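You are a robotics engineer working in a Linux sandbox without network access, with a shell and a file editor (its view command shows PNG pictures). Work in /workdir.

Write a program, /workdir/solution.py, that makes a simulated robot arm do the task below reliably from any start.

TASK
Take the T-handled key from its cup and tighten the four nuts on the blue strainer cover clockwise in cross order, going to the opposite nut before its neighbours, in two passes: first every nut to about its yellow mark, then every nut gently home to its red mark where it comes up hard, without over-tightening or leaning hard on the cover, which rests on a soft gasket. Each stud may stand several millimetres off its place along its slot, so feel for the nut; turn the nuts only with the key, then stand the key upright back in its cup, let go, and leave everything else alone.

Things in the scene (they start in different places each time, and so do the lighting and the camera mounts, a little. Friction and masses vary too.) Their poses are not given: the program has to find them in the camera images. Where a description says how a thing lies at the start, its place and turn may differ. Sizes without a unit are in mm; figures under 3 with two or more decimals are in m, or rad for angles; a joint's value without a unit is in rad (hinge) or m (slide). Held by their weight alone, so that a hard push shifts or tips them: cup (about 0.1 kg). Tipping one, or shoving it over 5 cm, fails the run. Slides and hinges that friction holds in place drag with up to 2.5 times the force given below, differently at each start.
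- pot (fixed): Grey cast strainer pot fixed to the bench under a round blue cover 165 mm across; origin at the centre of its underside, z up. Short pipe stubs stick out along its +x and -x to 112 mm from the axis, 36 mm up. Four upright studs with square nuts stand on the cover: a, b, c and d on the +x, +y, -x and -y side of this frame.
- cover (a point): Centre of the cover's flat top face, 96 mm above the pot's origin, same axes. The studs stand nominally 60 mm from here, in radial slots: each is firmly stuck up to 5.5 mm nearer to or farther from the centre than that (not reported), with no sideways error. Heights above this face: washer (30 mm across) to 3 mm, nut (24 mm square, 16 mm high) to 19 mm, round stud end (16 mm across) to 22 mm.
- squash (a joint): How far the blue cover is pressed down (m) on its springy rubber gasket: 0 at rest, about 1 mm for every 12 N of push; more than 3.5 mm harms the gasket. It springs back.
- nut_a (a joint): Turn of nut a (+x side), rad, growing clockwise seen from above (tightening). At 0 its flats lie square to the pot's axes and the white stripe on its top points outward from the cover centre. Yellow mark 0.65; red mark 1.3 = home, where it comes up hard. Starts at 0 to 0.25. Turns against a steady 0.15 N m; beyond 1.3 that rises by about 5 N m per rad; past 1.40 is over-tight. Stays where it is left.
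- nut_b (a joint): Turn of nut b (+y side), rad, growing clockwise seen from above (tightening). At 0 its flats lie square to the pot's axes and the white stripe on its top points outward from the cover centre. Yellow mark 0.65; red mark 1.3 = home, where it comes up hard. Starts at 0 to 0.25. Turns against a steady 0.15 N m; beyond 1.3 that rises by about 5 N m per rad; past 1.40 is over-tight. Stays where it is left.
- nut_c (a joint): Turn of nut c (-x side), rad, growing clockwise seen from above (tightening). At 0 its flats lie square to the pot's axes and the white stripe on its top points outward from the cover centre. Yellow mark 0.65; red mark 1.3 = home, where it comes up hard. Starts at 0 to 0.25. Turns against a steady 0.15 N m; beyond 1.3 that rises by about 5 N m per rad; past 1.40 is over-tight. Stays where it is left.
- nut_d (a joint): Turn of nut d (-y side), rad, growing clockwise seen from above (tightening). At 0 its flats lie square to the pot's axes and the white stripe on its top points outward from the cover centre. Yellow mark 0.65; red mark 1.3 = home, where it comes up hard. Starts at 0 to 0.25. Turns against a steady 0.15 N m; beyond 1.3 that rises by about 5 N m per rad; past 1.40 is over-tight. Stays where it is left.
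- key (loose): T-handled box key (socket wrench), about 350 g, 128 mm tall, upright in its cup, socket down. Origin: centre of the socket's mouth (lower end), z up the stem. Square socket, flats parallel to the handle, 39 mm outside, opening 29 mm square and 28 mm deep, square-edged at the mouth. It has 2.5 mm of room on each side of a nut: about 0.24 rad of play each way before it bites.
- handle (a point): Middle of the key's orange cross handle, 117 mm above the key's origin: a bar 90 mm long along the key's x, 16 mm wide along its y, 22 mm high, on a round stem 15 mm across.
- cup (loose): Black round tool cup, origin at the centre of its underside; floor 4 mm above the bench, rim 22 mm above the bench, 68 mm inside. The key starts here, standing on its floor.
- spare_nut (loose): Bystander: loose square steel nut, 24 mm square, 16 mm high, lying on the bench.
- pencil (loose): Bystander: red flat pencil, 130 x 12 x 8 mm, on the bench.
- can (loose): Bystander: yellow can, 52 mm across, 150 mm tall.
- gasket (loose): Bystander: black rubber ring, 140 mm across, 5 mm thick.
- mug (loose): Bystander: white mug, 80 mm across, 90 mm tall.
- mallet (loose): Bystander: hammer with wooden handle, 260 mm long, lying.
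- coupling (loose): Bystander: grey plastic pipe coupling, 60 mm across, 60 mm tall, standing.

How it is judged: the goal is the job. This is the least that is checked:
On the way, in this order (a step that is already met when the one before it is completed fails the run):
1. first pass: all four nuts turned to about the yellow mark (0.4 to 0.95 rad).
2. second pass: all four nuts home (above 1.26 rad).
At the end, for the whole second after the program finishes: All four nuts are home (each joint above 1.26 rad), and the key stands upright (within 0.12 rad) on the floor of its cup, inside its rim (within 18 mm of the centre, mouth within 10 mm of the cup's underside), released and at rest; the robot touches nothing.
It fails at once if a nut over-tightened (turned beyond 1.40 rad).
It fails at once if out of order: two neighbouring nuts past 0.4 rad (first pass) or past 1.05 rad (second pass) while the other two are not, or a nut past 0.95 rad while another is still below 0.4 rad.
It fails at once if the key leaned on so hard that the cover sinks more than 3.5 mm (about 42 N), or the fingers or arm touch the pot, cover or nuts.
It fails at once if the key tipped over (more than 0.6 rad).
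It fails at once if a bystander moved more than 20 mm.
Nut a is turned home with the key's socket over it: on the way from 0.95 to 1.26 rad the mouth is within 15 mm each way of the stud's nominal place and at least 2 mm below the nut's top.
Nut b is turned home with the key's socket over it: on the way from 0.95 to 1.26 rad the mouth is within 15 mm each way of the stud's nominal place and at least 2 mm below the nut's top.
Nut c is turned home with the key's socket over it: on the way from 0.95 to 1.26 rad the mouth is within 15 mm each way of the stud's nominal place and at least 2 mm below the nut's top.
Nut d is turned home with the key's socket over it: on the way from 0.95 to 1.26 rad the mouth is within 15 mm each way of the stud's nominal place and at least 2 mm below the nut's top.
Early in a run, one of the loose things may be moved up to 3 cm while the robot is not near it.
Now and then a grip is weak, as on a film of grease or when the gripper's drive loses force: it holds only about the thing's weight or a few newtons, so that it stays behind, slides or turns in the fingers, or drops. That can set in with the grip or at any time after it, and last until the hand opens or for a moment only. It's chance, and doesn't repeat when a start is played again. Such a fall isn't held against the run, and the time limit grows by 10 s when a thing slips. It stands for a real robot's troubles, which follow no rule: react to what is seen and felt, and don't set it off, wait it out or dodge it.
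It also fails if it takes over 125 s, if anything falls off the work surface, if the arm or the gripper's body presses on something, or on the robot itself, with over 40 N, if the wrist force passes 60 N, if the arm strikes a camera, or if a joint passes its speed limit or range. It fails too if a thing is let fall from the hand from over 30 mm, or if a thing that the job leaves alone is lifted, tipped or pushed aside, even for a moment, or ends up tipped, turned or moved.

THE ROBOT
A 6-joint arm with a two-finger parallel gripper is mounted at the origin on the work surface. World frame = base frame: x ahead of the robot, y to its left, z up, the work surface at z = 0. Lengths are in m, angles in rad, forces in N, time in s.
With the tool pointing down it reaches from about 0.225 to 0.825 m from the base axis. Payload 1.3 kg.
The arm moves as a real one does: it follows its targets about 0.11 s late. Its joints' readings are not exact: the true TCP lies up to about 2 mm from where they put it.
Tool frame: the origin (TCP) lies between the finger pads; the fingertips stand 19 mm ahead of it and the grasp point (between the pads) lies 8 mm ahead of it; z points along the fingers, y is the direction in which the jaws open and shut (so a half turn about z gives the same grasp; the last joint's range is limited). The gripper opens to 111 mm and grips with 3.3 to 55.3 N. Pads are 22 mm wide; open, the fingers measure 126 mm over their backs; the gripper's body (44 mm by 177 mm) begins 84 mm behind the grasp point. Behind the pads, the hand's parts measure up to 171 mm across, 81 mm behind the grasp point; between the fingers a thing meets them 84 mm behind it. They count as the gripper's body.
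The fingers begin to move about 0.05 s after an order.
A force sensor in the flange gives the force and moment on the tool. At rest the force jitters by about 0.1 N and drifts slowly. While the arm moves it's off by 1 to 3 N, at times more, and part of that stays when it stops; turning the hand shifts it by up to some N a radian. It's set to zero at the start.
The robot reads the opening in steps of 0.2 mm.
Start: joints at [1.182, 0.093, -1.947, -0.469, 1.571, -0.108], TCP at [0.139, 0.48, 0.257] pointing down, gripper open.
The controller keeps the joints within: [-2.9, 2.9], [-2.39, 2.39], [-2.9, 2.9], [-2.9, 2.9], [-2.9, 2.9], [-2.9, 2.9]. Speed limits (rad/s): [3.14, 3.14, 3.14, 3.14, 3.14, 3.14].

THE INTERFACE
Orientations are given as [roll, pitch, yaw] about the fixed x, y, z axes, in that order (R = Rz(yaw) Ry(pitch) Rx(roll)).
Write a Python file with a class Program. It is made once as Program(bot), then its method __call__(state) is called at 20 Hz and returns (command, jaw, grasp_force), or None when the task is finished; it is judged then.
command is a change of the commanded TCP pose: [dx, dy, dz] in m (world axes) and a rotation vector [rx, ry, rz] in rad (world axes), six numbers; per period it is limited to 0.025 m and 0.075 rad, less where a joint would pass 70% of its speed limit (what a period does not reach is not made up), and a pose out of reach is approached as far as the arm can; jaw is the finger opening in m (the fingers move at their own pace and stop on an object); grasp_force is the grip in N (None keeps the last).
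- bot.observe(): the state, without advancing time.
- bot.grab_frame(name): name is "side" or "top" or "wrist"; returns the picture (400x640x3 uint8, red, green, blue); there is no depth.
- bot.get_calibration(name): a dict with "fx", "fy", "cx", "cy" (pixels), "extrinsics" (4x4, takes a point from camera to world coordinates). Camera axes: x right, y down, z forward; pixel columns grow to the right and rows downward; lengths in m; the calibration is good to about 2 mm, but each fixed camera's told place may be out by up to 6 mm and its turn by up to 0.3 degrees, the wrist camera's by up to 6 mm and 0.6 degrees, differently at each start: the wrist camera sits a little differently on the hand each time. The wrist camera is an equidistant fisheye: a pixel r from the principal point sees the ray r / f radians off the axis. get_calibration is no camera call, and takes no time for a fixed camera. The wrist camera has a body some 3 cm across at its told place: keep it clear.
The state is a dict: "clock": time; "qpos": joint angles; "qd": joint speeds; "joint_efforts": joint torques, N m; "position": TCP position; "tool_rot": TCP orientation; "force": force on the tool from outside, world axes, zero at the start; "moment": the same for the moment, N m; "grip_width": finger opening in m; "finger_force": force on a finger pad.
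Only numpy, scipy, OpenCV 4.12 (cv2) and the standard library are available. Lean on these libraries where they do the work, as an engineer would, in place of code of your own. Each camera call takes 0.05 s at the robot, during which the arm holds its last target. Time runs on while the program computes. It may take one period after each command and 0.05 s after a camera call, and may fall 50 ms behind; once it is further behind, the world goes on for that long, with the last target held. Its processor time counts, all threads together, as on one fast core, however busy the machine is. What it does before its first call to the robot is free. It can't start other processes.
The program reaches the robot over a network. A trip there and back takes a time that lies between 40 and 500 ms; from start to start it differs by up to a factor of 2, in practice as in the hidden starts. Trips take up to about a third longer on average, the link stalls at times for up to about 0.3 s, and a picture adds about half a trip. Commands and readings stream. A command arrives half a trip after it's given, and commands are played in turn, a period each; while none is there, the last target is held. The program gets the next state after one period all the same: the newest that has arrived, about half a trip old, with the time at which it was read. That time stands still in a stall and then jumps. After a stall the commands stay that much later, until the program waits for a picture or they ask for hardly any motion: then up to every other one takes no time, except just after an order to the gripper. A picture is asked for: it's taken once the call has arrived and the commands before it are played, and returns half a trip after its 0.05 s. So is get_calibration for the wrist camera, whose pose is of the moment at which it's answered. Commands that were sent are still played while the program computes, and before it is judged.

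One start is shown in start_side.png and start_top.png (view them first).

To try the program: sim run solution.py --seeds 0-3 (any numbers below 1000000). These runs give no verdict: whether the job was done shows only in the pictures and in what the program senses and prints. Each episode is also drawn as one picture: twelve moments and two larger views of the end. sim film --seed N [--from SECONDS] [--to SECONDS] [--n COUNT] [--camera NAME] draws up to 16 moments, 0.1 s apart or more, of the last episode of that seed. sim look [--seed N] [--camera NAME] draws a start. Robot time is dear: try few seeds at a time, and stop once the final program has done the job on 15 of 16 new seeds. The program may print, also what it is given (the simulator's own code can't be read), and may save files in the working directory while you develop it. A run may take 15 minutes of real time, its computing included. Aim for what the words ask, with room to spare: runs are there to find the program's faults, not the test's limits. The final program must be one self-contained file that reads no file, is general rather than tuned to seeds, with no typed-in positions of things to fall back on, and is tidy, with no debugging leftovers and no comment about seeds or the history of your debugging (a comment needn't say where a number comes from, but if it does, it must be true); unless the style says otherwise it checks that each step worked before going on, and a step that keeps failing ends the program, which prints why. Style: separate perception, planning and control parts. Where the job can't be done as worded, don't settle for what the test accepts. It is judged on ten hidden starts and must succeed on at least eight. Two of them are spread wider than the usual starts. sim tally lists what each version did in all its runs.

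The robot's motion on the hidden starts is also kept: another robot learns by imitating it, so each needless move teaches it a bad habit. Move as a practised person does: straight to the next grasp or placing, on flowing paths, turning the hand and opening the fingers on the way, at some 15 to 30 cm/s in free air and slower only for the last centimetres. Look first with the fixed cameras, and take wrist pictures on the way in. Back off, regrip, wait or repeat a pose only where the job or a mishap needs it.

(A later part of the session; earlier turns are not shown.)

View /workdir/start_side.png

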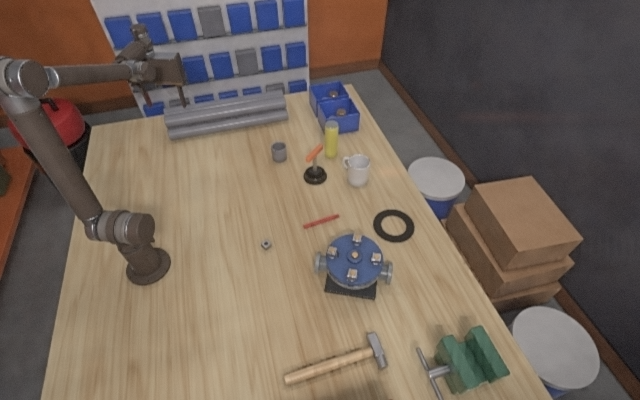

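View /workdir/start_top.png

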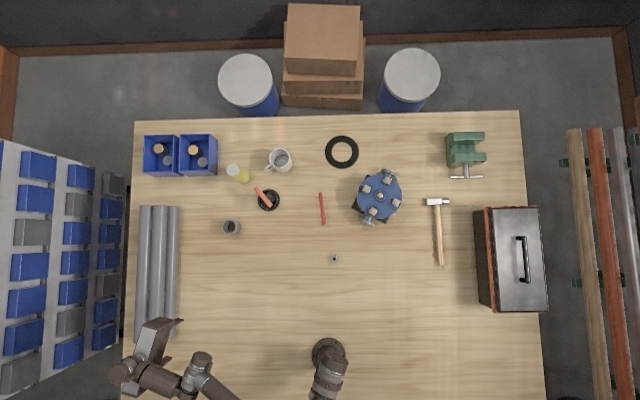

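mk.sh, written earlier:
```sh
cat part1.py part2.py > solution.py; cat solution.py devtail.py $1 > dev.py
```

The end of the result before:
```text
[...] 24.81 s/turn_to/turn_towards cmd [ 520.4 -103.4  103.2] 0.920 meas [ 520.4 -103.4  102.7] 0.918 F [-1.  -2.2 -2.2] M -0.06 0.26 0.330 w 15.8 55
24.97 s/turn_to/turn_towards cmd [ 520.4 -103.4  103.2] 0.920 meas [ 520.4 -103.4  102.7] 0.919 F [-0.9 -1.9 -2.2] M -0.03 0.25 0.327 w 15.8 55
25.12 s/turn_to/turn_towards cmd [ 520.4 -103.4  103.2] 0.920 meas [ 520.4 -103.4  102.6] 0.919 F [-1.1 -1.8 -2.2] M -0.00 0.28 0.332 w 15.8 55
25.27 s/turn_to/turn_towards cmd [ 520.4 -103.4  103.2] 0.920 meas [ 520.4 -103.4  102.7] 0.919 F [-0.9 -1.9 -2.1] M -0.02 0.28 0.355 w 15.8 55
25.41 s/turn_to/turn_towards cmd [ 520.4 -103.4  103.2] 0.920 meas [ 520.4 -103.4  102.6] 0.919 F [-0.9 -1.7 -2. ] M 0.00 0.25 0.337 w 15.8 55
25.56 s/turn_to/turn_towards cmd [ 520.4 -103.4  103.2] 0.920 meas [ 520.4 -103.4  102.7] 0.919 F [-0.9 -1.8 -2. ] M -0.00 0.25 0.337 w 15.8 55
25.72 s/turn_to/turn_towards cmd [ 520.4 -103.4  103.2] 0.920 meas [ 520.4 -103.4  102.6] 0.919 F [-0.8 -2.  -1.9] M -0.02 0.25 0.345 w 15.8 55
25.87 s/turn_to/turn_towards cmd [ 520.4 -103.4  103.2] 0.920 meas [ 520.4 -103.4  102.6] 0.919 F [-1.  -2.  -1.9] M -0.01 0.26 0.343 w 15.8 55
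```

```bash
cd /workdir; cat > v.py <<'E'
import pickle,numpy as np
np.set_printoptions(precision=1,suppress=True,linewidth=200)
for i,a,b in (('44522',8.4,10.1),('43114',10.3,12.0),('44522',14.2,15.5)):
  log=pickle.load(open(f'data/r_{i}.pkl','rb'))[0]; print(i)
  for t,s,p,m,y in log:
    if a<s['clock']<b:
        q=s['qpos']; c,n=np.cos(q[0]),np.sin(q[0]); d=(m-p)[:2]*1e3
        print('%.2f z %.1f %.1f rad %.1f tan %.1f'%(s['clock'],p[2]*1e3,m[2]*1e3,d[0]*c+d[1]*n,-d[0]*n+d[1]*c),'q1 %.1f q5 %.1f pitch %.1f'%(q[0]*1e3,q[4]*1e3-1570.8,(q[1]-q[2]+q[3])*1e3-1570.8),s['joint_efforts'][[0,1,2,3,4]].round(2))
E
python3 v.py
```

```text
44522
8.42 z 133.7 134.8 rad -5.7 tan -8.9 q1 -521.5 q5 -0.0 pitch -2.1 [-2.1 -5.9  9.4 -3.8  0.1]
8.47 z 133.5 134.8 rad -9.3 tan -13.9 q1 -521.5 q5 0.0 pitch -2.1 [-2.1 -5.8  9.2 -3.8  0.1]
8.52 z 133.2 134.9 rad -12.7 tan -18.6 q1 -521.5 q5 -0.0 pitch -2.3 [-1.8 -5.2  9.2 -3.8  0.2]
8.57 z 132.7 134.8 rad -15.6 tan -22.6 q1 -521.4 q5 -0.1 pitch -2.1 [-0.3 -5.4 10.1 -3.7  0.1]
8.62 z 132.2 134.0 rad -18.1 tan -26.0 q1 -521.5 q5 0.4 pitch -0.7 [ 1.9 -5.7 11.8 -3.5  0.1]
8.67 z 131.5 132.4 rad -20.7 tan -29.0 q1 -521.0 q5 -1.0 pitch 2.9 [ 2.4 -5.5 14.2 -3.2  0.1]
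8.72 z 130.6 130.9 rad -21.8 tan -30.6 q1 -517.3 q5 -4.7 pitch 6.0 [ 2.8 -6.2 15.  -2.9  0.2]
8.77 z 129.4 130.8 rad -20.2 tan -27.6 q1 -510.4 q5 -1.6 pitch 5.2 [ 2.  -6.2 14.3 -2.5  0.2]
8.81 z 128.0 131.2 rad -17.4 tan -24.0 q1 -503.2 q5 -0.5 pitch 3.2 [ 1.6 -6.  13.7 -2.3  0.1]
8.87 z 126.8 131.3 rad -13.2 tan -18.2 q1 -493.5 q5 1.7 pitch 1.7 [ 1.6 -6.4 13.4 -2.   0.1]
8.92 z 125.5 130.9 rad -10.2 tan -13.5 q1 -485.7 q5 3.5 pitch 1.7 [ 1.6 -6.7 13.6 -2.   0.1]
8.97 z 124.2 130.2 rad -7.7 tan -9.0 q1 -478.5 q5 6.0 pitch 2.3 [ 1.6 -6.9 13.6 -2.2  0.1]
9.02 z 123.0 129.3 rad -5.7 tan -4.6 q1 -472.2 q5 9.1 pitch 3.1 [ 1.6 -6.9 13.6 -2.7  0. ]
9.07 z 121.8 128.4 rad -4.3 tan -0.8 q1 -466.4 q5 11.6 pitch 4.4 [ 1.6 -7.1 13.6 -3.3 -0.2]
9.12 z 120.5 127.3 rad -3.4 tan 1.3 q1 -460.6 q5 8.6 pitch 5.5 [ 1.6 -7.2 13.7 -3.8 -0.1]
9.17 z 119.2 126.3 rad -2.7 tan 2.8 q1 -455.4 q5 4.9 pitch 5.0 [ 1.6 -7.3 13.6 -3.8 -0.1]
9.21 z 118.0 125.7 rad -2.2 tan 4.7 q1 -453.4 q5 7.5 pitch 4.5 [ 0.6 -7.1 12.8 -3.9 -0.2]
9.27 z 116.7 125.5 rad -0.5 tan 3.6 q1 -453.8 q5 4.6 pitch 1.1 [ 0.7 -7.4 11.4 -3.7 -0.1]
9.32 z 115.5 125.5 rad 0.7 tan 0.0 q1 -454.7 q5 -4.8 pitch -1.5 [ 0.1 -6.9  9.9 -3.8 -0.1]
9.37 z 114.2 125.3 rad 1.9 tan -2.0 q1 -455.9 q5 -9.0 pitch -3.9 [-0.3 -7.   8.2 -3.8  0.2]
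9.40 z 113.0 125.1 rad 2.7 tan -1.2 q1 -457.7 q5 -3.7 pitch -5.3 [-0.5 -7.1  7.  -3.8  0.1]
9.47 z 111.9 124.5 rad 4.0 tan 0.2 q1 -460.4 q5 4.8 pitch -8.1 [-0.3 -6.7  6.7 -3.6  0.1]
9.51 z 111.2 123.2 rad 3.7 tan 0.3 q1 -461.2 q5 6.4 pitch -7.5 [-0.1 -6.8  6.8 -3.6 -0.1]
9.57 z 110.8 120.6 rad 2.5 tan -1.0 q1 -461.0 q5 2.2 pitch -4.4 [ 0.3 -7.2  7.2 -3.9 -0.1]
9.62 z 110.5 118.5 rad 1.7 tan -2.0 q1 -461.2 q5 -0.6 pitch -2.6 [ 0.6 -7.3  7.3 -3.9 -0.1]
9.67 z 110.4 117.0 rad 1.4 tan -2.9 q1 -461.1 q5 -3.4 pitch -2.1 [ 0.9 -7.2  7.2 -3.8 -0. ]
9.72 z 110.3 115.6 rad 1.3 tan -3.5 q1 -461.2 q5 -5.0 pitch -2.0 [ 1.3 -7.1  7.  -3.8  0.1]
9.77 z 110.0 114.6 rad 1.4 tan -3.6 q1 -461.2 q5 -5.4 pitch -2.6 [ 1.6 -6.7  6.6 -3.7  0.1]
9.82 z 109.8 114.6 rad 2.3 tan -3.3 q1 -461.1 q5 -4.5 pitch -5.5 [ 1.9 -5.7  5.9 -3.4  0.1]
9.87 z 109.6 114.4 rad 2.7 tan -3.1 q1 -461.2 q5 -3.7 pitch -7.0 [ 2.3 -5.2  5.6 -3.2  0.2]
9.91 z 110.5 114.3 rad 3.0 tan -2.9 q1 -461.4 q5 -3.1 pitch -7.9 [ 1.8 -4.9  5.3 -3.1  0.2]
9.96 z 112.4 114.2 rad 3.2 tan -2.9 q1 -461.5 q5 -2.7 pitch -8.5 [ 1.8 -4.5  5.  -3.   0.2]
10.02 z 114.4 114.0 rad 3.4 tan -2.8 q1 -461.6 q5 -2.6 pitch -8.8 [ 2.2 -4.   4.7 -2.9  0.2]
10.06 z 116.3 113.9 rad 3.6 tan -2.7 q1 -461.0 q5 -3.3 pitch -9.0 [ 1.9 -3.6  4.4 -2.8  0.3]
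43114
10.38 z 134.1 134.3 rad -2.9 tan 0.9 q1 203.1 q5 -0.5 pitch -0.4 [-0.9 -4.5  7.  -3.6  0.1]
10.43 z 134.1 134.3 rad -6.4 tan 1.7 q1 203.1 q5 -0.6 pitch -0.4 [-1.1 -4.5  7.  -3.6  0.1]
10.48 z 133.9 134.3 rad -11.5 tan 2.7 q1 203.0 q5 -0.5 pitch -0.3 [-1.2 -4.5  6.9 -3.6  0.1]
10.54 z 133.6 134.2 rad -17.3 tan 4.0 q1 203.1 q5 -0.5 pitch -0.3 [-1.4 -4.5  6.9 -3.7  0.1]
10.57 z 133.2 134.2 rad -22.4 tan 5.0 q1 203.0 q5 -0.5 pitch -0.3 [-1.4 -4.5  6.9 -3.6  0.1]
10.62 z 132.6 134.2 rad -26.8 tan 6.1 q1 203.1 q5 -0.2 pitch -0.3 [-1.6 -4.5  6.9 -3.6  0.1]
10.68 z 131.8 134.2 rad -30.4 tan 6.9 q1 203.0 q5 -0.1 pitch -0.2 [-1.8 -4.5  6.9 -3.6  0.1]
10.73 z 130.8 134.2 rad -33.2 tan 7.5 q1 203.0 q5 -0.2 pitch -0.2 [-1.8 -4.2  7.8 -3.5  0.1]
10.78 z 129.5 133.6 rad -35.0 tan 8.0 q1 202.5 q5 1.2 pitch 1.0 [-1.8 -3.6 10.5 -3.3  0.1]
10.83 z 128.0 131.7 rad -35.8 tan 8.1 q1 201.4 q5 2.4 pitch 5.3 [-2.  -3.6 13.6 -3.   0.1]
10.88 z 126.8 129.8 rad -35.2 tan 7.3 q1 200.3 q5 2.1 pitch 10.0 [-2.1 -4.4 15.1 -2.8  0.1]
10.93 z 125.5 129.6 rad -30.1 tan 6.0 q1 197.6 q5 1.9 pitch 10.0 [-1.9 -4.7 14.5 -2.6  0.1]
10.99 z 124.2 131.0 rad -22.3 tan 4.5 q1 194.5 q5 2.0 pitch 5.7 [-1.6 -4.8 13.1 -2.5  0. ]
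11.03 z 123.0 131.6 rad -17.2 tan 3.3 q1 192.4 q5 1.6 pitch 3.8 [-1.6 -5.  12.8 -2.5  0.1]
11.09 z 121.8 131.3 rad -11.5 tan 1.7 q1 189.8 q5 0.7 pitch 3.6 [-1.6 -5.5 13.  -2.9  0. ]
11.13 z 120.5 130.7 rad -8.4 tan 0.7 q1 188.3 q5 -0.0 pitch 4.4 [-1.6 -5.7 13.1 -3.4  0.1]
11.17 z 119.2 130.1 rad -6.5 tan 0.0 q1 187.1 q5 -0.4 pitch 5.3 [-1.6 -6.2 13.1 -3.6  0.1]
11.22 z 118.0 129.1 rad -3.8 tan -1.0 q1 185.1 q5 -0.6 pitch 5.1 [-1.6 -5.9 13.3 -3.6  0.1]
11.28 z 116.7 128.1 rad -1.6 tan -1.8 q1 183.5 q5 -0.6 pitch 3.8 [-1.6 -6.  13.1 -3.5  0.1]
11.33 z 115.5 127.1 rad -0.8 tan -2.3 q1 182.5 q5 -0.5 pitch 3.6 [-1.3 -6.  12.1 -3.7  0.1]
11.36 z 114.2 126.7 rad -0.4 tan -2.5 q1 182.1 q5 -0.7 pitch 3.2 [-1.1 -6.2 11.4 -3.8  0.1]
11.43 z 113.0 126.7 rad 1.5 tan -3.1 q1 181.9 q5 -1.9 pitch -0.8 [-0.4 -5.8  9.2 -3.6  0.1]
11.47 z 111.7 126.8 rad 2.9 tan -3.2 q1 181.9 q5 -2.5 pitch -4.0 [ 0.1 -5.6  7.3 -3.6  0.1]
11.53 z 110.7 126.4 rad 3.9 tan -3.0 q1 181.9 q5 -1.7 pitch -6.1 [ 0.5 -5.8  6.6 -3.5  0.1]
11.58 z 110.1 125.1 rad 4.0 tan -2.6 q1 181.9 q5 -0.7 pitch -6.6 [ 1.  -5.4  6.5 -3.5  0.1]
11.64 z 109.7 122.6 rad 2.9 tan -2.4 q1 181.9 q5 0.1 pitch -4.0 [ 1.6 -5.9  6.9 -3.7  0.1]
11.68 z 109.5 120.9 rad 2.2 tan -2.4 q1 181.9 q5 0.2 pitch -2.2 [ 1.9 -6.   7.  -3.8  0.1]
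11.73 z 109.4 119.1 rad 1.7 tan -2.3 q1 181.9 q5 0.4 pitch -1.3 [ 1.8 -6.   6.9 -3.7  0.1]
11.78 z 109.3 117.9 rad 1.5 tan -2.3 q1 182.3 q5 -0.2 pitch -1.0 [ 1.7 -5.9  6.8 -3.7  0.1]
11.83 z 109.3 116.2 rad 1.2 tan -2.1 q1 183.0 q5 -0.7 pitch -0.5 [ 1.7 -5.8  6.8 -3.7  0.1]
11.88 z 109.2 114.7 rad 0.9 tan -1.7 q1 183.6 q5 -0.2 pitch 0.1 [ 1.7 -5.9  6.8 -3.7  0.1]
11.93 z 108.8 113.2 rad 0.6 tan -1.2 q1 184.2 q5 0.3 pitch 0.6 [ 1.6 -5.9  6.8 -3.7  0.1]
11.97 z 108.1 112.1 rad 0.4 tan -0.9 q1 184.5 q5 0.6 pitch 0.9 [ 1.6 -6.   6.8 -3.7  0.1]
44522
14.22 z 132.6 142.8 rad -28.9 tan -33.3 q1 -360.3 q5 0.0 pitch -8.8 [ 1.6 -8.7 14.  -1.6  0.1]
14.27 z 131.2 142.5 rad -25.5 tan -28.1 q1 -350.6 q5 3.1 pitch -8.5 [ 1.6 -8.9 14.  -1.6  0.1]
14.32 z 129.5 142.1 rad -21.9 tan -22.3 q1 -341.7 q5 7.0 pitch -8.3 [ 1.6 -9.2 14.  -1.6  0.1]
14.37 z 128.0 141.6 rad -17.8 tan -16.3 q1 -333.3 q5 10.5 pitch -8.2 [ 1.6 -9.3 14.  -1.6  0. ]
14.42 z 126.8 140.9 rad -13.9 tan -11.7 q1 -324.9 q5 8.8 pitch -8.2 [ 1.6 -9.5 14.  -1.6  0.1]
14.47 z 125.5 140.2 rad -10.4 tan -7.4 q1 -317.1 q5 7.3 pitch -8.1 [ 1.6 -9.5 14.  -1.6  0. ]
14.51 z 124.2 139.3 rad -7.8 tan -3.8 q1 -311.1 q5 7.1 pitch -8.0 [ 1.6 -9.4 13.9 -1.5 -0.1]
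14.57 z 123.0 137.5 rad -4.7 tan 1.1 q1 -303.6 q5 8.0 pitch -7.1 [ 0.6 -9.7 13.7 -1.7 -0.1]
14.62 z 121.8 135.3 rad -3.0 tan 4.1 q1 -300.5 q5 11.3 pitch -4.7 [ 0.7 -9.9 13.8 -2.4 -0.5]
14.67 z 120.5 132.5 rad -2.5 tan 2.5 q1 -299.6 q5 4.4 pitch -0.6 [  1.3 -10.1  13.9  -3.7  -0.1]
14.72 z 119.2 129.7 rad -2.4 tan 0.9 q1 -300.1 q5 0.5 pitch 2.8 [  1.4 -10.6  13.5  -4.   -0.1]
14.77 z 118.0 128.1 rad -1.5 tan -0.7 q1 -300.4 q5 -3.9 pitch 2.6 [  0.8 -11.   12.2  -4.   -0.1]
14.81 z 116.7 128.0 rad -0.0 tan -1.9 q1 -300.5 q5 -7.2 pitch -0.5 [  0.6 -10.3  11.   -3.8   0.1]
14.87 z 115.5 128.0 rad 1.8 tan -1.8 q1 -300.9 q5 -6.2 pitch -4.7 [ 0.3 -9.7  9.  -3.7  0.1]
14.92 z 114.2 127.4 rad 2.7 tan -0.8 q1 -301.3 q5 -2.3 pitch -6.3 [  0.2 -10.1   7.   -3.8   0.1]
14.96 z 113.0 126.8 rad 3.3 tan -0.2 q1 -301.3 q5 -0.4 pitch -7.6 [  0.1 -10.    7.2  -3.6   0.1]
15.02 z 111.9 125.1 rad 3.3 tan 0.5 q1 -301.2 q5 1.4 pitch -7.5 [ 0.1 -9.7  7.1 -3.7  0.1]
15.07 z 111.2 123.0 rad 2.5 tan 0.9 q1 -301.3 q5 2.7 pitch -5.5 [ -0.  -10.1   7.3  -3.8   0.1]
15.12 z 110.8 120.7 rad 1.7 tan 0.9 q1 -301.2 q5 2.7 pitch -3.3 [ -0.1 -10.3   7.5  -3.9   0. ]
15.17 z 110.5 118.8 rad 1.2 tan 0.9 q1 -301.3 q5 2.8 pitch -2.2 [ -0.1 -10.3   7.5  -3.9  -0.1]
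15.22 z 110.4 117.3 rad 1.0 tan 0.8 q1 -301.3 q5 2.4 pitch -1.8 [ -0.2 -10.2   7.4  -3.8  -0.1]
15.27 z 110.3 115.9 rad 0.8 tan 0.7 q1 -301.3 q5 2.1 pitch -1.6 [ -0.2 -10.1   7.3  -3.8  -0.1]
15.32 z 110.0 114.5 rad 0.6 tan 0.6 q1 -301.3 q5 1.7 pitch -1.3 [ -0.3 -10.1   7.3  -3.8  -0.1]
15.37 z 109.2 113.0 rad 0.4 tan 0.5 q1 -301.3 q5 1.5 pitch -0.5 [ -0.3 -10.3   7.4  -3.8  -0.1]
15.41 z 107.2 112.1 rad 0.2 tan 0.4 q1 -301.3 q5 1.4 pitch -0.0 [ -0.4 -10.4   7.5  -3.9  -0.1]
15.47 z 105.6 111.2 rad 0.0 tan 0.4 q1 -301.3 q5 1.3 pitch 0.2 [ -0.4 -10.4   7.5  -3.8  -0.1]
```

```bash
cd /workdir; python3 - <<'E'
from ed import Ed
rep=Ed('part1.py')
rep.between("    def check_held_key","    def trace_handle",'''    def held_key_has_slid(self):
        """Whether the handle's ends are off their places in the picture."""
        points, tangents = handle_outline(self.eye("key"), True)
        ends = abs(tangents[:, 1]) > 0.5
        pixels, normals = self.drawn("key", points[ends], tangents[ends])
        rear = points[ends, 0] < 0
        return abs(self.picture.align(pixels[rear], normals[rear], 0, 25, ORANGE)[1]) > 2

    def refind_held_key(self):
        """Search widely for how the key has slid or swung in the fingers, and start its estimate afresh."""
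        outlines = [(handle_outline(self.eye("key"), True), ORANGE),
                    (joined(socket_outline(), socket_front(-HANDLE_Z)), None)]
        slides = np.stack(np.meshgrid(np.arange(-4, 5), 0, np.arange(-22, 13)), -1).reshape(-1, 3) / 1000
        pitches = np.arange(-15, 16) / 100
        key = self.x[self.KEY]
        scores = -6.0 * abs(key[4] + pitches)[:, None] - 40.0 * abs(slides[:, 0])
        for (points, tangents), tint in outlines:
            _, normals = self.drawn("key", points, tangents)
            for row, pitch in zip(scores, pitches):
                moved = apply(pose(key[:3], key[3:] + [0, pitch, 0]), points) + slides[:, None]
                row += np.sqrt(self.picture.contrast(self.pixels("hand", moved), normals, tint)).mean(1)
        pitch, slide = np.unravel_index(scores.argmax(), scores.shape)
        self.reset(self.KEY, key + [*slides[slide], 0, pitches[pitch], 0], [0.002, 0.0003, 0.002, 0.003, 0.01, 0.004])
        self.fit(self.trace_held_key)
        self.mark_clear()

''')
rep.between("def socket_outline","def finger_outline",'''def socket_front(z):
    """The part of a level front edge of the held socket that shows beside the handle."""
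    return line([SOCKET_HALF, 0.0125, z], [SOCKET_HALF, 0.0175, z], 8)


def socket_outline():
    """The top edges of the held socket that the camera sees (frame: the handle's middle)."""
    top = SOCKET_HEIGHT - HANDLE_Z
    return joined(socket_front(top), line([-0.012, SOCKET_HALF, top], [0.016, SOCKET_HALF, top], 10))


''')
rep("from scipy.optimize","from scipy.ndimage import uniform_filter1d\nfrom scipy.optimize")
rep=Ed('part2.py')
rep("def plan_path(start, start_speed, waypoints, end_speed=0.0):","def plan_path(start, waypoints, end_speed):")
rep("np.r_[start_speed, limit","np.r_[0.0, limit")
rep('''    ticks = np.linspace(0, times[-1], int(np.ceil(times[-1] / PERIOD)) + 1)[1:]
    return np.column_stack([np.interp(ticks, times, column) for column in curve[:, :4].T])
''','''    ticks = np.arange(-1, np.ceil(times[-1] / PERIOD) + (0 if end_speed else 3)) * PERIOD
    places = np.column_stack([np.interp(ticks, times, column) for column in curve[:, :4].T])
    return uniform_filter1d(places, 5, axis=0, mode="nearest")     # sudden braking would shake the wrist
''')
rep('''        speed = np.linalg.norm(self.stride * [1, 1, 1, TURN_WEIGHT]) / PERIOD
        for place in plan_path(self.place, speed, waypoints, end_speed):''','''        for place in plan_path(self.place, waypoints, end_speed):''')
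rep("deque([state], maxlen=8)","deque([state], maxlen=60)")
rep.between("    def touch_point","    # -- free motion",'''    def last_touch(self):
        """The place of the latest press on the socket's mouth, and the direction from its centre to the contact."""
        loads = np.array([np.r_[state["force"], state["moment"]] for state in self.readings])[-40:]
        loads -= self.load(3)
        load = loads[loads[:, 2] > 0.7 * loads[:, 2].max()].mean(0)
        hand = hand_pose(self.readings[loads[:, 2].argmax() - len(loads)])
        moment = load[3:] - np.cross(hand[:3, :3] @ (self.tip[:3, 3] - SENSOR_UP * UP), load[:3])
        return self.as_place(hand @ self.tip), unit(np.array([-moment[1], moment[0]]))

''')
rep("returns the load if something is met, None once well past surface_z.","returns True if something is met, False once well past surface_z.")
rep('''        rest = deque([self.load(8)], maxlen=8)''','''        rest = deque([self.load(4)[2]], maxlen=8)''')
rep.between("            load = self.load(2) - np","            floor = max",'''            if min(self.load(1)[2], self.load(3)[2] + 1.0) - np.median(rest) > touch:
                return True
            if z < surface_z - 0.0025:
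                return False
            if z > surface_z + 0.003:
                rest.append(self.load(1)[2])
''')
rep('''        self.home = set()
''','''        self.yellow, self.home = set(), set()     # the nuts that are through each pass
''')
rep('''        self.scene.check_held_key()
        seen = self.scene.see_cover(first)
        self.steer_key()
        self.doubt = False
''','''        self.check_key_in_hand()
        seen = self.scene.see_cover(first)
        self.steer_key()
''')
rep('''            scene.check_held_key()
            self.steer_key()
''','''            self.check_key_in_hand()
''')
rep('''    def look_at_cover(''','''    def check_key_in_hand(self):
        if self.doubt or self.scene.held_key_has_slid():
            self.scene.refind_held_key()
            self.steer_key()
        self.doubt = False

    def look_at_cover(''')
rep("self.watching, self.doubt = True, True","self.watching, self.doubt = True, not first")
rep('''        self.watching = False
        if scene.held:''','''        self.watching = False
        self.yellow = {nut for nut in self.yellow if scene.nut_turn[nut] > YELLOW - 0.15}
        if scene.held:''')
rep('''            if self.scene.nut_turn[nut] < YELLOW - 0.15:
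''','''            if nut not in self.yellow and self.scene.nut_turn[nut] < YELLOW - 0.15:
''')
rep('''                self.running[nut] = torque
''','''                self.running[nut] = torque
            self.yellow.add(nut)
''')
rep('''            self.scene.nut_turn[list(behind)] = list(behind.values())
''','''            self.scene.nut_turn[list(behind)] = list(behind.values())
            self.yellow -= set(behind)
''')
rep('''            yield from arm.glide([*way, (x, y, height, yaw, HOP), (x, y, HOVER_Z, yaw, 0.08)], 0.0 if stop else FEEL)''',
'''            way += [(x, y, height, yaw, HOP), (x, y, HOVER_Z + 0.002, yaw, SLOW), (x, y, HOVER_Z - 0.002, yaw, FEEL)]
            yield from arm.glide(way, 0.0 if stop else FEEL)''')
rep.between("            load = yield from arm.lower(aim, NUT_Z","        raise Failure(\"the key does not go onto",'''            if not (yield from arm.lower(aim, NUT_Z, FEEL, lead=0.005, touch=4.5)):
                return
            x, y, _, yaw = arm.place
            touch_z = arm.measured()[2]
            yield from arm.glide([(x, y, touch_z + 0.007, yaw, 0.08)])
            yield from arm.hold_until(lambda: arm.measured()[2] > touch_z + 0.003, 2.0)
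            if attempt % 3 == 1 or abs(touch_z - NUT_Z) > 0.005:
                self.nudge[nut], self.doubt = 0.0, True
                yield from self.view_nut(nut, max(HOP_Z, touch_z + 0.02))
                turns = yield from self.look_at_cover()
                scene.nut_turn[nut] = turns.get(nut, scene.nut_turn[nut])
                yield from self.move_over(nut, stop=False)
            else:
                touched, towards_nut = arm.last_touch()
                better = touched[:2] + 0.0035 * towards_nut
                self.nudge[nut, :2] = better - scene.stud(nut)[:2]
                yield from arm.glide([(*better, *arm.place[2:], SLOW)])
                yield from arm.hold_until(lambda: np.linalg.norm(arm.measured()[:2] - better) < 0.001, 1.0)
''')
rep=Ed('devtail.py')
rep.between("_ck=Scene","_lg=",'''_ck=Scene.refind_held_key
def _c(s):
    a=s.x[s.KEY].copy(); _ck(s); print('refind',(a*1e3).round(1).tolist(),(s.x[s.KEY]*1e3).round(1).tolist())
Scene.refind_held_key=_c
''')
rep.s=rep.s[:rep.s.index("_tp=Arm")]+'''_tp=Arm.last_touch
def _t(s):
    r=_tp(s); print('BLOCKED t=%.1f'%s.state['clock'],r[0].round(4),r[1].round(2),'aim',s.place.round(4)); return r
Arm.last_touch=_t
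'''
rep("_rt=Scene","_rt=Scene")
E
sh mk.sh
cat > t2.py <<'E'
import pickle,glob,time,sys
from solution import *
np.set_printoptions(precision=1,suppress=True,linewidth=200)
rng=np.random.default_rng(0); n=bad=fp=fn=0
for f in sorted(glob.glob('data/r_*')):
    log,pics,cal,lens,told=pickle.load(open(f,'rb'))
    if len(pics)<3: continue
    x0=pics[2][4][0]
    for name,im,st,w,x in pics[2:]:
        if not .014<st['grip_width']<.017: continue
        for d in (np.zeros(6),np.r_[rng.uniform(-.002,.002),0,rng.uniform(.004,.015),0,rng.uniform(-.08,.08),0]):
            sc=Scene(told,x0[12:14],0); sc.x=x0.copy(); sc.reset(sc.MOUNT,x0[:6],[.0003]*3+[.001]*3); sc.held=True; sc.x[20:26]+=d
            sc.begin(Picture(im,lens,True),hand_pose(st),st['grip_width']); sl=sc.held_key_has_slid(); t=time.time(); sc.refind_held_key()
            m=lambda k:apply(pose(*k.reshape(2,3)),-HANDLE_Z*UP); e=(m(sc.x[20:26])-m(x0[20:26]))*1e3
            n+=1; bad+=abs(e).max()>1.8; fp+=sl and not d.any(); fn+=(not sl) and d.any()
            if abs(e).max()>1.8 or '-v' in sys.argv or sl!=d.any(): print(f,w[-10:],sl,d*1e3,e,'%.2f'%(time.time()-t))
print(n,'bad',bad,'false slid',fp,'missed',fn)
E
python3 t2.py -v
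```

```text
data/r_43114.pkl k_at_cover False [0. 0. 0. 0. 0. 0.] [ 0.  -0.1  0.1] 0.07
data/r_43114.pkl k_at_cover True [  0.5   0.    7.    0.  -73.4   0. ] [-0.  -0.1 -0.1] 0.07
data/r_43114.pkl k_at_cover False [0. 0. 0. 0. 0. 0.] [-0.1 -0.4 -0.6] 0.07
data/r_43114.pkl k_at_cover True [-1.9  0.  12.9  0.  66.   0. ] [ 0.  -0.4 -0.5] 0.07
data/r_43114.pkl k_at_cover False [0. 0. 0. 0. 0. 0.] [ 0.1 -0.3 -0.1] 0.07
data/r_43114.pkl k_at_cover True [ 0.4  0.  12.   0.   7.   0. ] [ 0.1 -0.3 -0.1] 0.07
data/r_44522.pkl k_at_cover False [0. 0. 0. 0. 0. 0.] [-0. -0. -0.] 0.07
data/r_44522.pkl k_at_cover True [  1.7   0.   13.    0.  -79.6   0. ] [ 0. -0.  0.] 0.07
8 bad 0 false slid 0 missed 0
```

```bash
cd /workdir; cat > go.sh <<'E'
sim run dev.py --seeds $1 | tee out.txt | grep -v "drawn\|printed"; python3 stats.py $(grep -o "id [0-9]*" out.txt | cut -d' ' -f2)
E
sh go.sh 3-5
```

```text
seed 3: ran (54.0 s, 0.23 s of it while the program computed)
  peaks (forces smoothed over 0.04 s; joint_speed as a share of its limit): {'wrist_N': 8.03, 'joint_speed': 0.41}
    id 44522 t 52.2333 0:0.16/0.12 1:0.19/0.12 2:0.25/0.12 3:0.09/0.12 0:0.60/0.61 1:0.60/0.62 3:0.62/0.62
seed 4: ran (58.03 s, 0.25 s of it while the program computed)
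  peaks (forces smoothed over 0.04 s; joint_speed as a share of its limit): {'wrist_N': 7.04, 'joint_speed': 0.41}
    id 42242 t 56.1 0:0.22/0.12 1:0.26/0.12 2:0.10/0.12 3:-/0.12 0:0.62/0.62 1:0.62/0.62 2:0.62/0.63
seed 5: ran (57.1 s, 0.33 s of it while the program computed)
  peaks (forces smoothed over 0.04 s; joint_speed as a share of its limit): {'wrist_N': 5.75, 'joint_speed': 0.41}
    refind [-0.1, 0.0, -3.3, 0.0, 0.0, 0.0] [-1.2, -0.1, -7.8, -0.1, -1.7, 0.4]
    id 43164 t 55.0417 0:0.25/0.12 1:0.23/0.12 2:0.23/0.12 3:0.11/0.12 0:0.59/0.62 1:0.60/0.62 3:0.60/0.62
3 run
44522 T 52.2 pics 6 trip~0.20 cupshift [ 2.1 -4.4] potshift [-0.4 -0.3]
  t 10.5 in 0.24 bite 0.54 max 0.877 run 0.34 pk 0.37 track [0.6 0.1] centre-entry [-0.6 -0.5] centre [-51.5 -25.8] z 103.2 Fin 0.6 Fturn 1.2 Fz 0.7 Fout 1.0
  t 14.4 in 0.15 bite 0.45 max 0.881 run 0.34 pk 0.36 track [ 0.2 -0.6] centre-entry [-0.8  0.3] centre [55.3 27.4] z 102.6 Fin 0.6 Fturn 1.7 Fz 0.9 Fout 1.6
  t 18.3 in 0.09 bite 0.37 max 0.888 run 0.25 pk 0.27 track [-0.7 -1.9] centre-entry [0.8 1.9] centre [ 24.7 -48.6] z 103.0 Fin 0.8 Fturn 2.1 Fz 0.7 Fout 1.3
  t 22.5 in 0.18 bite 0.48 max 0.892 run 0.37 pk 0.38 track [0.1 0.3] centre-entry [-0.7 -1.2] centre [-27.8  55.3] z 102.8 Fin 0.6 Fturn 1.3 Fz 0.9 Fout 1.3
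  t 27.8 in 0.61 bite 0.87 max 1.631 run 0.36 pk 0.68 track [0.5 0.3] centre-entry [0.2 0.3] centre [-51.2 -25.6] z 103.1 Fin 0.5 Fturn 1.6 Fz 1.3 Fout 1.5
  t 33.2 in 0.61 bite 0.90 max 1.627 run 0.36 pk 0.66 track [ 0.3 -0.1] centre-entry [0.1 0.7] centre [55.2 27.7] z 103.0 Fin 0.6 Fturn 1.3 Fz 0.5 Fout 1.7
  t 38.5 in 0.62 bite 0.90 max 1.616 run 0.25 pk 0.55 track [0.1 0.1] centre-entry [0.4 0.6] centre [ 24.9 -48.3] z 103.0 Fin 0.5 Fturn 2.0 Fz 0.7 Fout 2.2
  t 43.7 in 0.62 bite 0.91 max 1.629 run 0.35 pk 0.64 track [-0.1 -0.6] centre-entry [0.5 1.2] centre [-27.8  55.6] z 103.0 Fin 0.6 Fturn 1.3 Fz 0.6 Fout 1.6
42242 T 56.1 pics 6 trip~0.24 cupshift [-0.1 -2.6] potshift [ 0.1 -0.6]
  t 11.9 in 0.12 bite 0.55 max 0.884 run 0.28 pk 0.29 track [0.1 0.8] centre-entry [-0.4 -1.4] centre [-30.7 -54.7] z 102.7 Fin 0.7 Fturn 3.1 Fz 0.7 Fout 2.5
  t 16.0 in 0.25 bite 0.51 max 0.888 run 0.18 pk 0.20 track [0.1 0.2] centre-entry [-0.6 -1.2] centre [26.8 49.1] z 102.6 Fin 0.6 Fturn 2.3 Fz 0.9 Fout 2.2
  t 19.8 in 0.22 bite 0.47 max 0.886 run 0.30 pk 0.32 track [ 0.4 -1.2] centre-entry [-0.9  0.7] centre [ 56.1 -31.3] z 102.7 Fin 0.5 Fturn 1.7 Fz 1.1 Fout 2.4
  t 23.9 in 0.09 bite 0.36 max 0.895 run 0.22 pk 0.24 track [ 0. -0.] centre-entry [-0.3 -1.1] centre [-54.1  29.2] z 102.6 Fin 0.6 Fturn 2.9 Fz 0.9 Fout 2.9
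  t 29.5 in 0.61 bite 0.91 max 1.630 run 0.29 pk 0.56 track [0.2 0.2] centre-entry [-0.9  1. ] centre [-31.3 -54. ] z 102.6 Fin 0.4 Fturn 4.9 Fz 1.9 Fout 5.3
  t 35.1 in 0.62 bite 0.91 max 1.617 run 0.19 pk 0.50 track [0.1 0.2] centre-entry [-0.9  0.6] centre [26.1 49.4] z 102.6 Fin 0.5 Fturn 5.4 Fz 1.9 Fout 5.1
  t 40.5 in 0.62 bite 0.89 max 1.633 run 0.31 pk 0.63 track [-0.   0.4] centre-entry [-0.7  0.8] centre [ 55.4 -30.6] z 102.7 Fin 0.7 Fturn 4.6 Fz 2.4 Fout 4.4
  t 46.2 in 0.62 bite 0.90 max 1.620 run 0.22 pk 0.50 track [0.1 0. ] centre-entry [-0.7  0.8] centre [-54.7  29.5] z 102.6 Fin 0.5 Fturn 5.7 Fz 1.9 Fout 5.7
43164 T 55.0 pics 6 trip~0.26 cupshift [-1.5 -2.3] potshift [0.2 0.2]
  t 11.3 in 0.22 bite 0.51 max 0.880 run 0.26 pk 0.30 track [ 0.6 -0.2] centre-entry [-0.9  0.7] centre [-55.5   6. ] z 102.5 Fin 0.5 Fturn 2.7 Fz 1.0 Fout 1.4
  t 15.3 in 0.24 bite 0.51 max 0.890 run 0.21 pk 0.24 track [0.2 0. ] centre-entry [-0.6  1.2] centre [59.1 -5.2] z 102.2 Fin 0.7 Fturn 3.1 Fz 1.1 Fout 2.1
  t 19.2 in 0.10 bite 0.39 max 0.889 run 0.22 pk 0.27 track [ 0.  -0.2] centre-entry [0.1 1.3] centre [ -6.3 -59.5] z 102.5 Fin 0.8 Fturn 3.6 Fz 0.8 Fout 2.6
  t 23.4 in 0.23 bite 0.51 max 0.886 run 0.30 pk 0.35 track [0.3 0.7] centre-entry [-1.1 -0.2] centre [ 5.3 62. ] z 102.1 Fin 0.6 Fturn 2.0 Fz 0.9 Fout 2.0
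  t 28.9 in 0.61 bite 0.85 max 1.639 run 0.27 pk 0.52 track [ 0.3 -0.1] centre-entry [0.3 0.6] centre [-54.7   6.8] z 102.4 Fin 1.0 Fturn 3.4 Fz 1.1 Fout 3.0
  t 34.6 in 0.62 bite 0.90 max 1.636 run 0.24 pk 0.52 track [ 0.3 -0. ] centre-entry [0.3 0.5] centre [59.9 -4.5] z 102.4 Fin 0.5 Fturn 2.9 Fz 1.1 Fout 2.7
  t 40.2 in 0.62 bite 0.90 max 1.637 run 0.24 pk 0.52 track [0.5 0.9] centre-entry [ 0.1 -0.4] centre [ -5.5 -58.8] z 102.4 Fin 0.7 Fturn 3.5 Fz 0.8 Fout 2.9
  t 46.0 in 0.62 bite 0.89 max 1.644 run 0.32 pk 0.58 track [0.1 0.1] centre-entry [0.4 0.5] centre [ 6.  62.8] z 102.4 Fin 0.9 Fturn 2.7 Fz 1.1 Fout 2.4
```

```bash
cd /workdir; python3 show.py 43164 5.2 7.4 2; python3 show.py 44522 4.9 6.4 2; cat > fin.py <<'E'
import pickle,sys
from solution import *
np.set_printoptions(precision=1,suppress=True,linewidth=200)
rows=[]
for i in sys.argv[1:]:
    log,pics,cal,lens,told=pickle.load(open(f'data/r_{i}.pkl','rb'))
    n,im,st,w,x=pics[-1]; x=x[0]
    sc=Scene(told,x[12:14],0); sc.x=x.copy(); sc.reset(sc.MOUNT,x[:6],[.0003]*3+[.001]*3); sc.reset(sc.KEY,x[20:26],[.001]*6)
    sc.begin(Picture(im,lens,True),hand_pose(st),st['grip_width']); ok=sc.see_cup(x[26:],8)
    print(i,'cup first',pics[1][4][0][26:]*1e3,'key first',pics[1][4][0][20:22]*1e3,'cup hover',x[26:]*1e3,'cup end',ok,sc.cup[:2]*1e3,'key end',x[20:23]*1e3)
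    rows.append(np.hstack([p[1][:,190:470,::-1] for p in (pics[1],pics[2],pics[3],pics[-2],pics[-1])]))
cv2.imwrite('m.png',np.vstack(rows[:4]))
E
python3 fin.py 44522 42242 43164
```

View /workdir/m.png

```text
5.21 th_key/fetch_key/glide cmd [573.8 120.  124. ] -0.624 meas [576.6 119.4 144.8] -0.622 F [ 2.1 -0.5  0.6] M -0.01 -0.10 -0.015 w 45.0 0
5.31 y/fetch_key/hold_until cmd [573.8 120.  123.9] -0.624 meas [576.  119.5 135.5] -0.622 F [ 2.7 -0.6 -0.5] M -0.01 -0.15 -0.023 w 45.0 0
5.38 y/fetch_key/hold_until cmd [573.8 120.  123.9] -0.624 meas [575.2 119.7 130.5] -0.623 F [ 2.1  0.2 -0.6] M -0.01 -0.11 -0.023 w 45.0 0
5.51 y/fetch_key/hold_until cmd [573.8 120.  123.9] -0.624 meas [574.6 119.9 126. ] -0.624 F [ 2.  -0.5  0. ] M -0.05 -0.13 -0.014 w 45.0 0
5.60 y/fetch_key/hold_until cmd [573.8 120.  123.9] -0.624 meas [574.4 120.  124.8] -0.624 F [ 2.4 -0.5 -0.2] M -0.03 -0.13 -0.000 w 45.0 0
5.71 y/fetch_key/hold_until cmd [573.8 120.  123.9] -0.624 meas [574.3 120.1 124.5] -0.624 F [ 2.2 -0.6  0.4] M -0.03 -0.13 -0.010 w 38.6 0
5.80 y/fetch_key/hold_until cmd [573.8 120.  123.9] -0.624 meas [574.1 120.1 124.4] -0.624 F [ 2.2 -0.6  0.2] M -0.06 -0.13 -0.002 w 25.2 0
5.90 t_cover/view_nut/glide cmd [573.8 120.    3.8] -0.737 meas [574.2 119.8   4.1] -0.737 F [ 2.5 -0.6  0.1] M -0.01 -0.17 -0.020 w 15.8 55
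6.00 t_cover/view_nut/glide cmd [573.8 120.    5.8] -0.737 meas [574.2 119.8   4.1] -0.737 F [ 2.3 -0.5  0.3] M 0.00 -0.14 0.000 w 15.8 55
6.10 t_cover/view_nut/glide cmd [573.8 120.   11. ] -0.737 meas [574.2 119.8   4. ] -0.737 F [ 2.2 -0.2  0.4] M -0.01 -0.13 0.007 w 15.8 55
6.21 t_cover/view_nut/glide cmd [573.8 120.   18.9] -0.737 meas [574.2 119.9   4. ] -0.737 F [ 2.3 -0.4  0.2] M -0.01 -0.12 -0.026 w 15.8 55
6.30 t_cover/view_nut/glide cmd [573.8 120.   28.1] -0.737 meas [574.2 119.8   4. ] -0.737 F [ 2.3 -0.4  0.5] M -0.01 -0.13 -0.007 w 15.8 55
6.41 t_cover/view_nut/glide cmd [573.8 120.   38.2] -0.737 meas [574.2 119.8   4. ] -0.737 F [ 2.4 -0.4  0.4] M -0.01 -0.12 -0.009 w 15.8 55
6.51 t_cover/view_nut/glide cmd [573.8 120.   49.8] -0.737 meas [572.9 119.8   4.1] -0.737 F [ 3.3 -0.5 -4.5] M 0.02 -0.27 -0.037 w 15.8 55
6.60 t_cover/view_nut/glide cmd [573.8 120.   63.1] -0.737 meas [568.5 119.3   7.2] -0.737 F [ 1.3 -0.  -6.3] M -0.04 -0.01 -0.017 w 15.8 55
6.71 t_cover/view_nut/glide cmd [573.7 119.9  78.5] -0.737 meas [571.4 119.6  20.5] -0.737 F [ 1.9 -0.2 -4.2] M -0.05 -0.20 -0.025 w 15.8 55
6.80 t_cover/view_nut/glide cmd [573.1 118.8  94.5] -0.733 meas [573.4 119.9  32.6] -0.737 F [ 2.  -0.6 -4.2] M -0.03 -0.19 -0.013 w 15.8 55
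6.90 t_cover/view_nut/glide cmd [570.7 114.8 109.3] -0.719 meas [571.9 119.7  42.9] -0.737 F [ 1.9 -0.1 -5.8] M -0.03 -0.11 -0.023 w 15.8 55
7.01 t_cover/view_nut/glide cmd [565.4 106.1 122. ] -0.687 meas [571.1 119.6  56.2] -0.737 F [ 2.1 -0.  -5. ] M -0.02 -0.10 -0.006 w 15.8 55
7.11 t_cover/view_nut/glide cmd [556.8  91.8 132.6] -0.636 meas [571.  119.6  71.1] -0.737 F [ 1.4 -0.3 -4.9] M -0.01 -0.16 -0.041 w 15.8 55
7.20 t_cover/view_nut/glide cmd [544.9  71.8 140.8] -0.564 meas [570.6 119.5  85.7] -0.736 F [ 1.4  0.5 -4.2] M -0.01 -0.15 -0.026 w 15.8 55
7.30 t_cover/view_nut/glide cmd [530.6  48.2 146.2] -0.480 meas [568.4 119.4 101.1] -0.728 F [ 2.2 -0.2 -4. ] M 0.00 -0.20 -0.023 w 15.8 55
7.40 t_cover/view_nut/glide cmd [515.6  23.1 148.9] -0.389 meas [562.9 118.9 114.5] -0.710 F [ 2.8 -1.1 -3.9] M -0.03 -0.22 -0.016 w 15.8 55
4.92 y/fetch_key/hold_until cmd [412.7  65.5 123.5] -0.669 meas [412.6  64.4 127.8] -0.666 F [ 0.6 -0.9 -1. ] M -0.03 -0.00 0.012 w 45.0 0
5.03 y/fetch_key/hold_until cmd [412.7  65.5 123.5] -0.669 meas [412.7  64.7 124.7] -0.667 F [ 0.6 -0.9 -0.8] M -0.02 -0.01 -0.006 w 45.0 0
5.13 y/fetch_key/hold_until cmd [412.7  65.5 123.5] -0.669 meas [412.8  65.1 123.8] -0.668 F [ 0.8 -1.1 -0.3] M -0.02 0.01 -0.018 w 45.0 0
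5.23 y/fetch_key/hold_until cmd [412.7  65.5 123.5] -0.669 meas [412.9  65.4 123.7] -0.669 F [ 0.5 -0.9 -0.4] M 0.00 0.00 -0.006 w 37.4 0
5.33 y/fetch_key/hold_until cmd [412.7  65.5 123.5] -0.669 meas [412.8  65.5 123.7] -0.669 F [ 0.7 -0.7 -0.3] M -0.03 0.00 -0.003 w 22.6 0
5.42 t_cover/view_nut/glide cmd [412.9  65.6   4.2] -0.206 meas [413.1  65.1   3.7] -0.207 F [ 0.6 -0.9 -0.7] M -0.07 -0.01 -0.007 w 15.8 55
5.53 t_cover/view_nut/glide cmd [412.9  65.6   7.7] -0.206 meas [413.1  65.1   3.7] -0.207 F [ 0.8 -0.9 -0.3] M -0.07 0.00 -0.012 w 15.8 55
5.63 t_cover/view_nut/glide cmd [412.9  65.6  14.5] -0.206 meas [413.1  65.1   3.7] -0.207 F [ 0.8 -1.3 -0.1] M -0.07 0.01 -0.011 w 15.8 55
5.73 t_cover/view_nut/glide cmd [412.9  65.6  23.1] -0.206 meas [413.1  65.    3.7] -0.207 F [ 0.7 -1.2  0.3] M -0.06 0.00 -0.004 w 15.8 55
5.83 t_cover/view_nut/glide cmd [412.9  65.6  32.7] -0.206 meas [413.   65.1   3.7] -0.206 F [ 1.8 -1.2 -2.1] M -0.04 -0.15 -0.004 w 15.8 55
5.93 t_cover/view_nut/glide cmd [412.9  65.6  43.5] -0.206 meas [409.8  65.6   5.6] -0.207 F [ 0.1 -0.3 -4.6] M -0.02 0.05 -0.002 w 15.8 55
6.03 t_cover/view_nut/glide cmd [412.9  65.6  55.8] -0.206 meas [410.9  65.8  14. ] -0.207 F [ 0.3 -0.9 -3.6] M 0.00 -0.04 -0.011 w 15.8 55
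6.13 t_cover/view_nut/glide cmd [412.9  65.6  70.2] -0.206 meas [409.9  65.7  22.5] -0.207 F [ 0.5 -1.3 -4.1] M -0.02 -0.00 -0.001 w 15.8 55
6.23 t_cover/view_nut/glide cmd [412.9  65.2  86.3] -0.205 meas [408.7  65.7  31.8] -0.207 F [-0.5 -1.1 -3.9] M -0.03 -0.00 -0.028 w 15.8 55
6.33 t_cover/view_nut/glide cmd [413.4  62.5 102.4] -0.202 meas [408.1  65.7  41.7] -0.207 F [-0.1 -0.6 -4.2] M -0.03 -0.01 0.010 w 15.8 55
44522 cup first [413.7  66. ] key first [412.8  65.5] cup hover [415.9  61.6] cup end True [416.7  61.4] key end [419.1  61.3 122.1]
42242 cup first [ 487.  -208.7] key first [ 487.2 -212.5] cup hover [ 486.9 -211.3] cup end True [ 488.7 -211.1] key end [ 486.3 -211.6  118.3]
43164 cup first [573.6 124.8] key first [573.9 120.1] cup hover [572.1 122.6] cup end True [572.4 120.5] key end [572.4 121.6 121.2]
```

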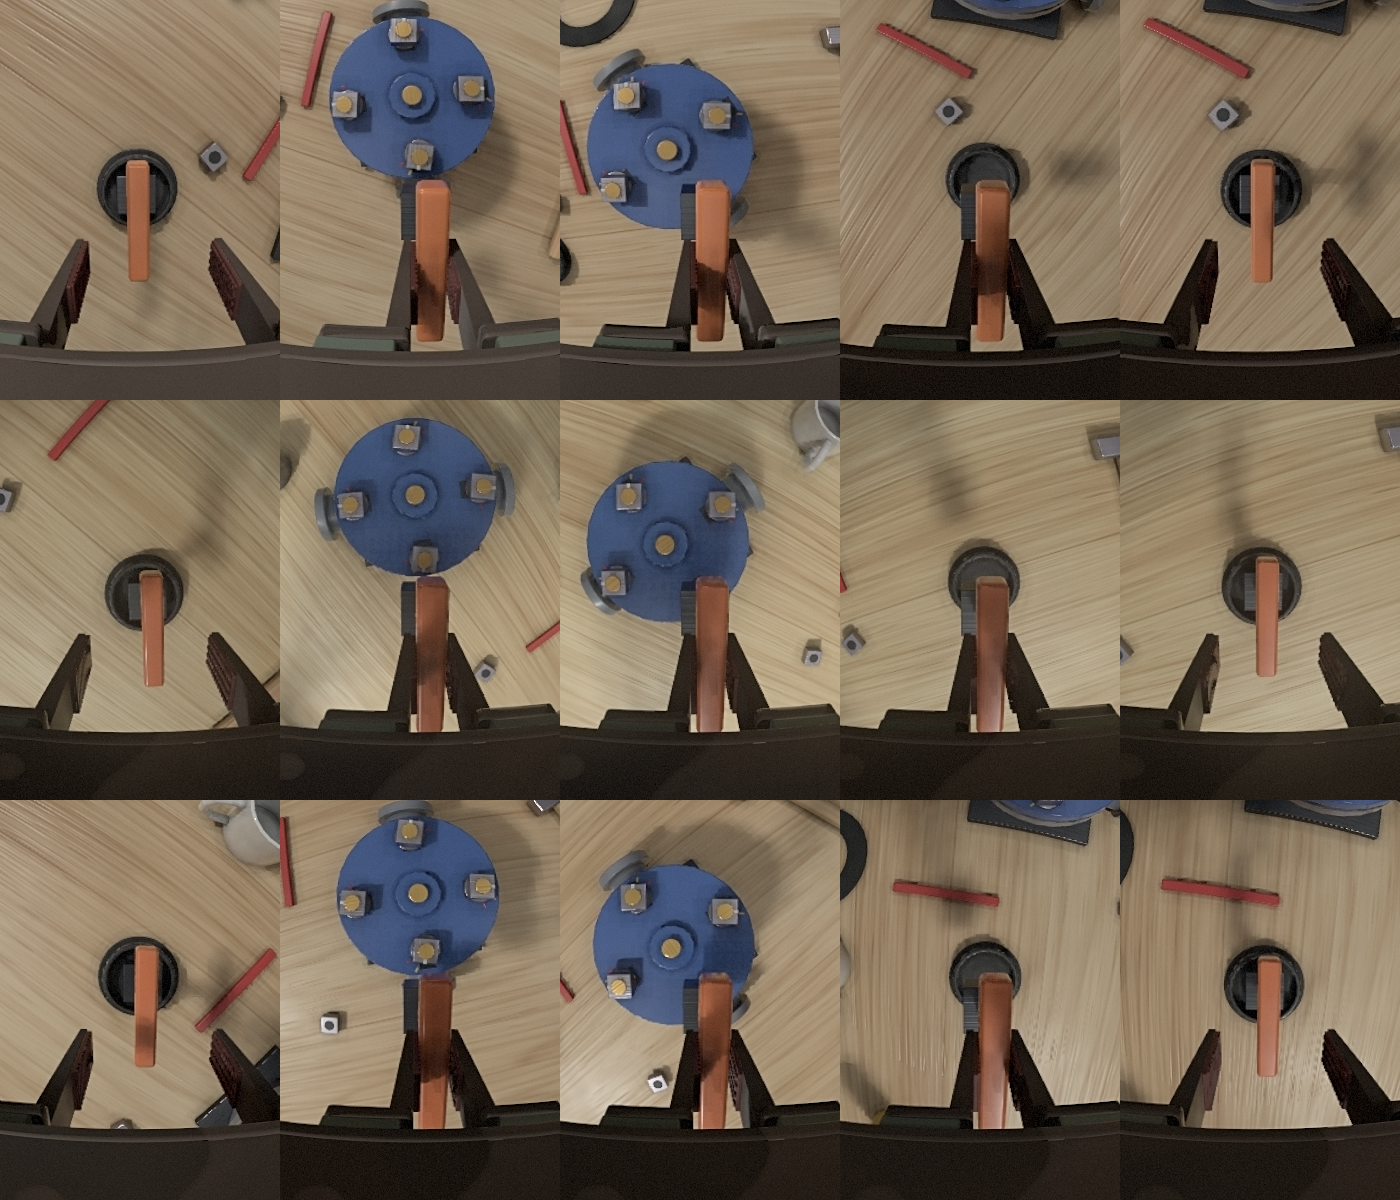

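```bash
cd /workdir; cat > v.py <<'E'
import pickle,glob
from solution import *
np.set_printoptions(precision=1,suppress=True,linewidth=200)
D=[]
for f in sorted(glob.glob('data/r_*')):
    log,pics,cal,lens,told=pickle.load(open(f,'rb'))
    x=pics[min(3,len(pics)-1)][4][0]; im=pics[1][1].astype(float).sum(2)[315:385,325:345].mean(1); g=np.diff(im); k=g.argmin(); row=315+k+.5+(g[k+1]-g[k-1])/2/(2*g[k]-g[k-1]-g[k+1])
    cam=told@pose(*x[:6].reshape(2,3)); a=(row-lens['cy'])/lens['fy']; d=cam[:3,:3]@[0,np.sin(a),np.cos(a)]; o=cam[:3,3]
    print(f,row,o*1e3,x[3:6]*1e3,[round((o+d*(X-o[0])/d[0])[2]*1e3,1) for X in (.022,.016,.03)])
E
python3 v.py
```

```text
data/r_42242.pkl 331.6035476217377 [ 77.6   9.  151.9] [3.1 2.1 4.2] [np.float64(85.0), np.float64(77.8), np.float64(94.6)]
data/r_43114.pkl 355.7544461778471 [ 83.1   9.1 147.6] [ 1.8 -3.7 -5.9] [np.float64(84.9), np.float64(78.8), np.float64(93.1)]
data/r_43164.pkl 328.5135302304005 [ 74.8   9.9 149.3] [-0.4 -1.4 -2.5] [np.float64(85.0), np.float64(77.7), np.float64(94.7)]
data/r_44522.pkl 350.79953014878623 [ 78.4   8.6 144.4] [ 1.8 -0.1  2.2] [np.float64(84.7), np.float64(78.4), np.float64(93.2)]
```

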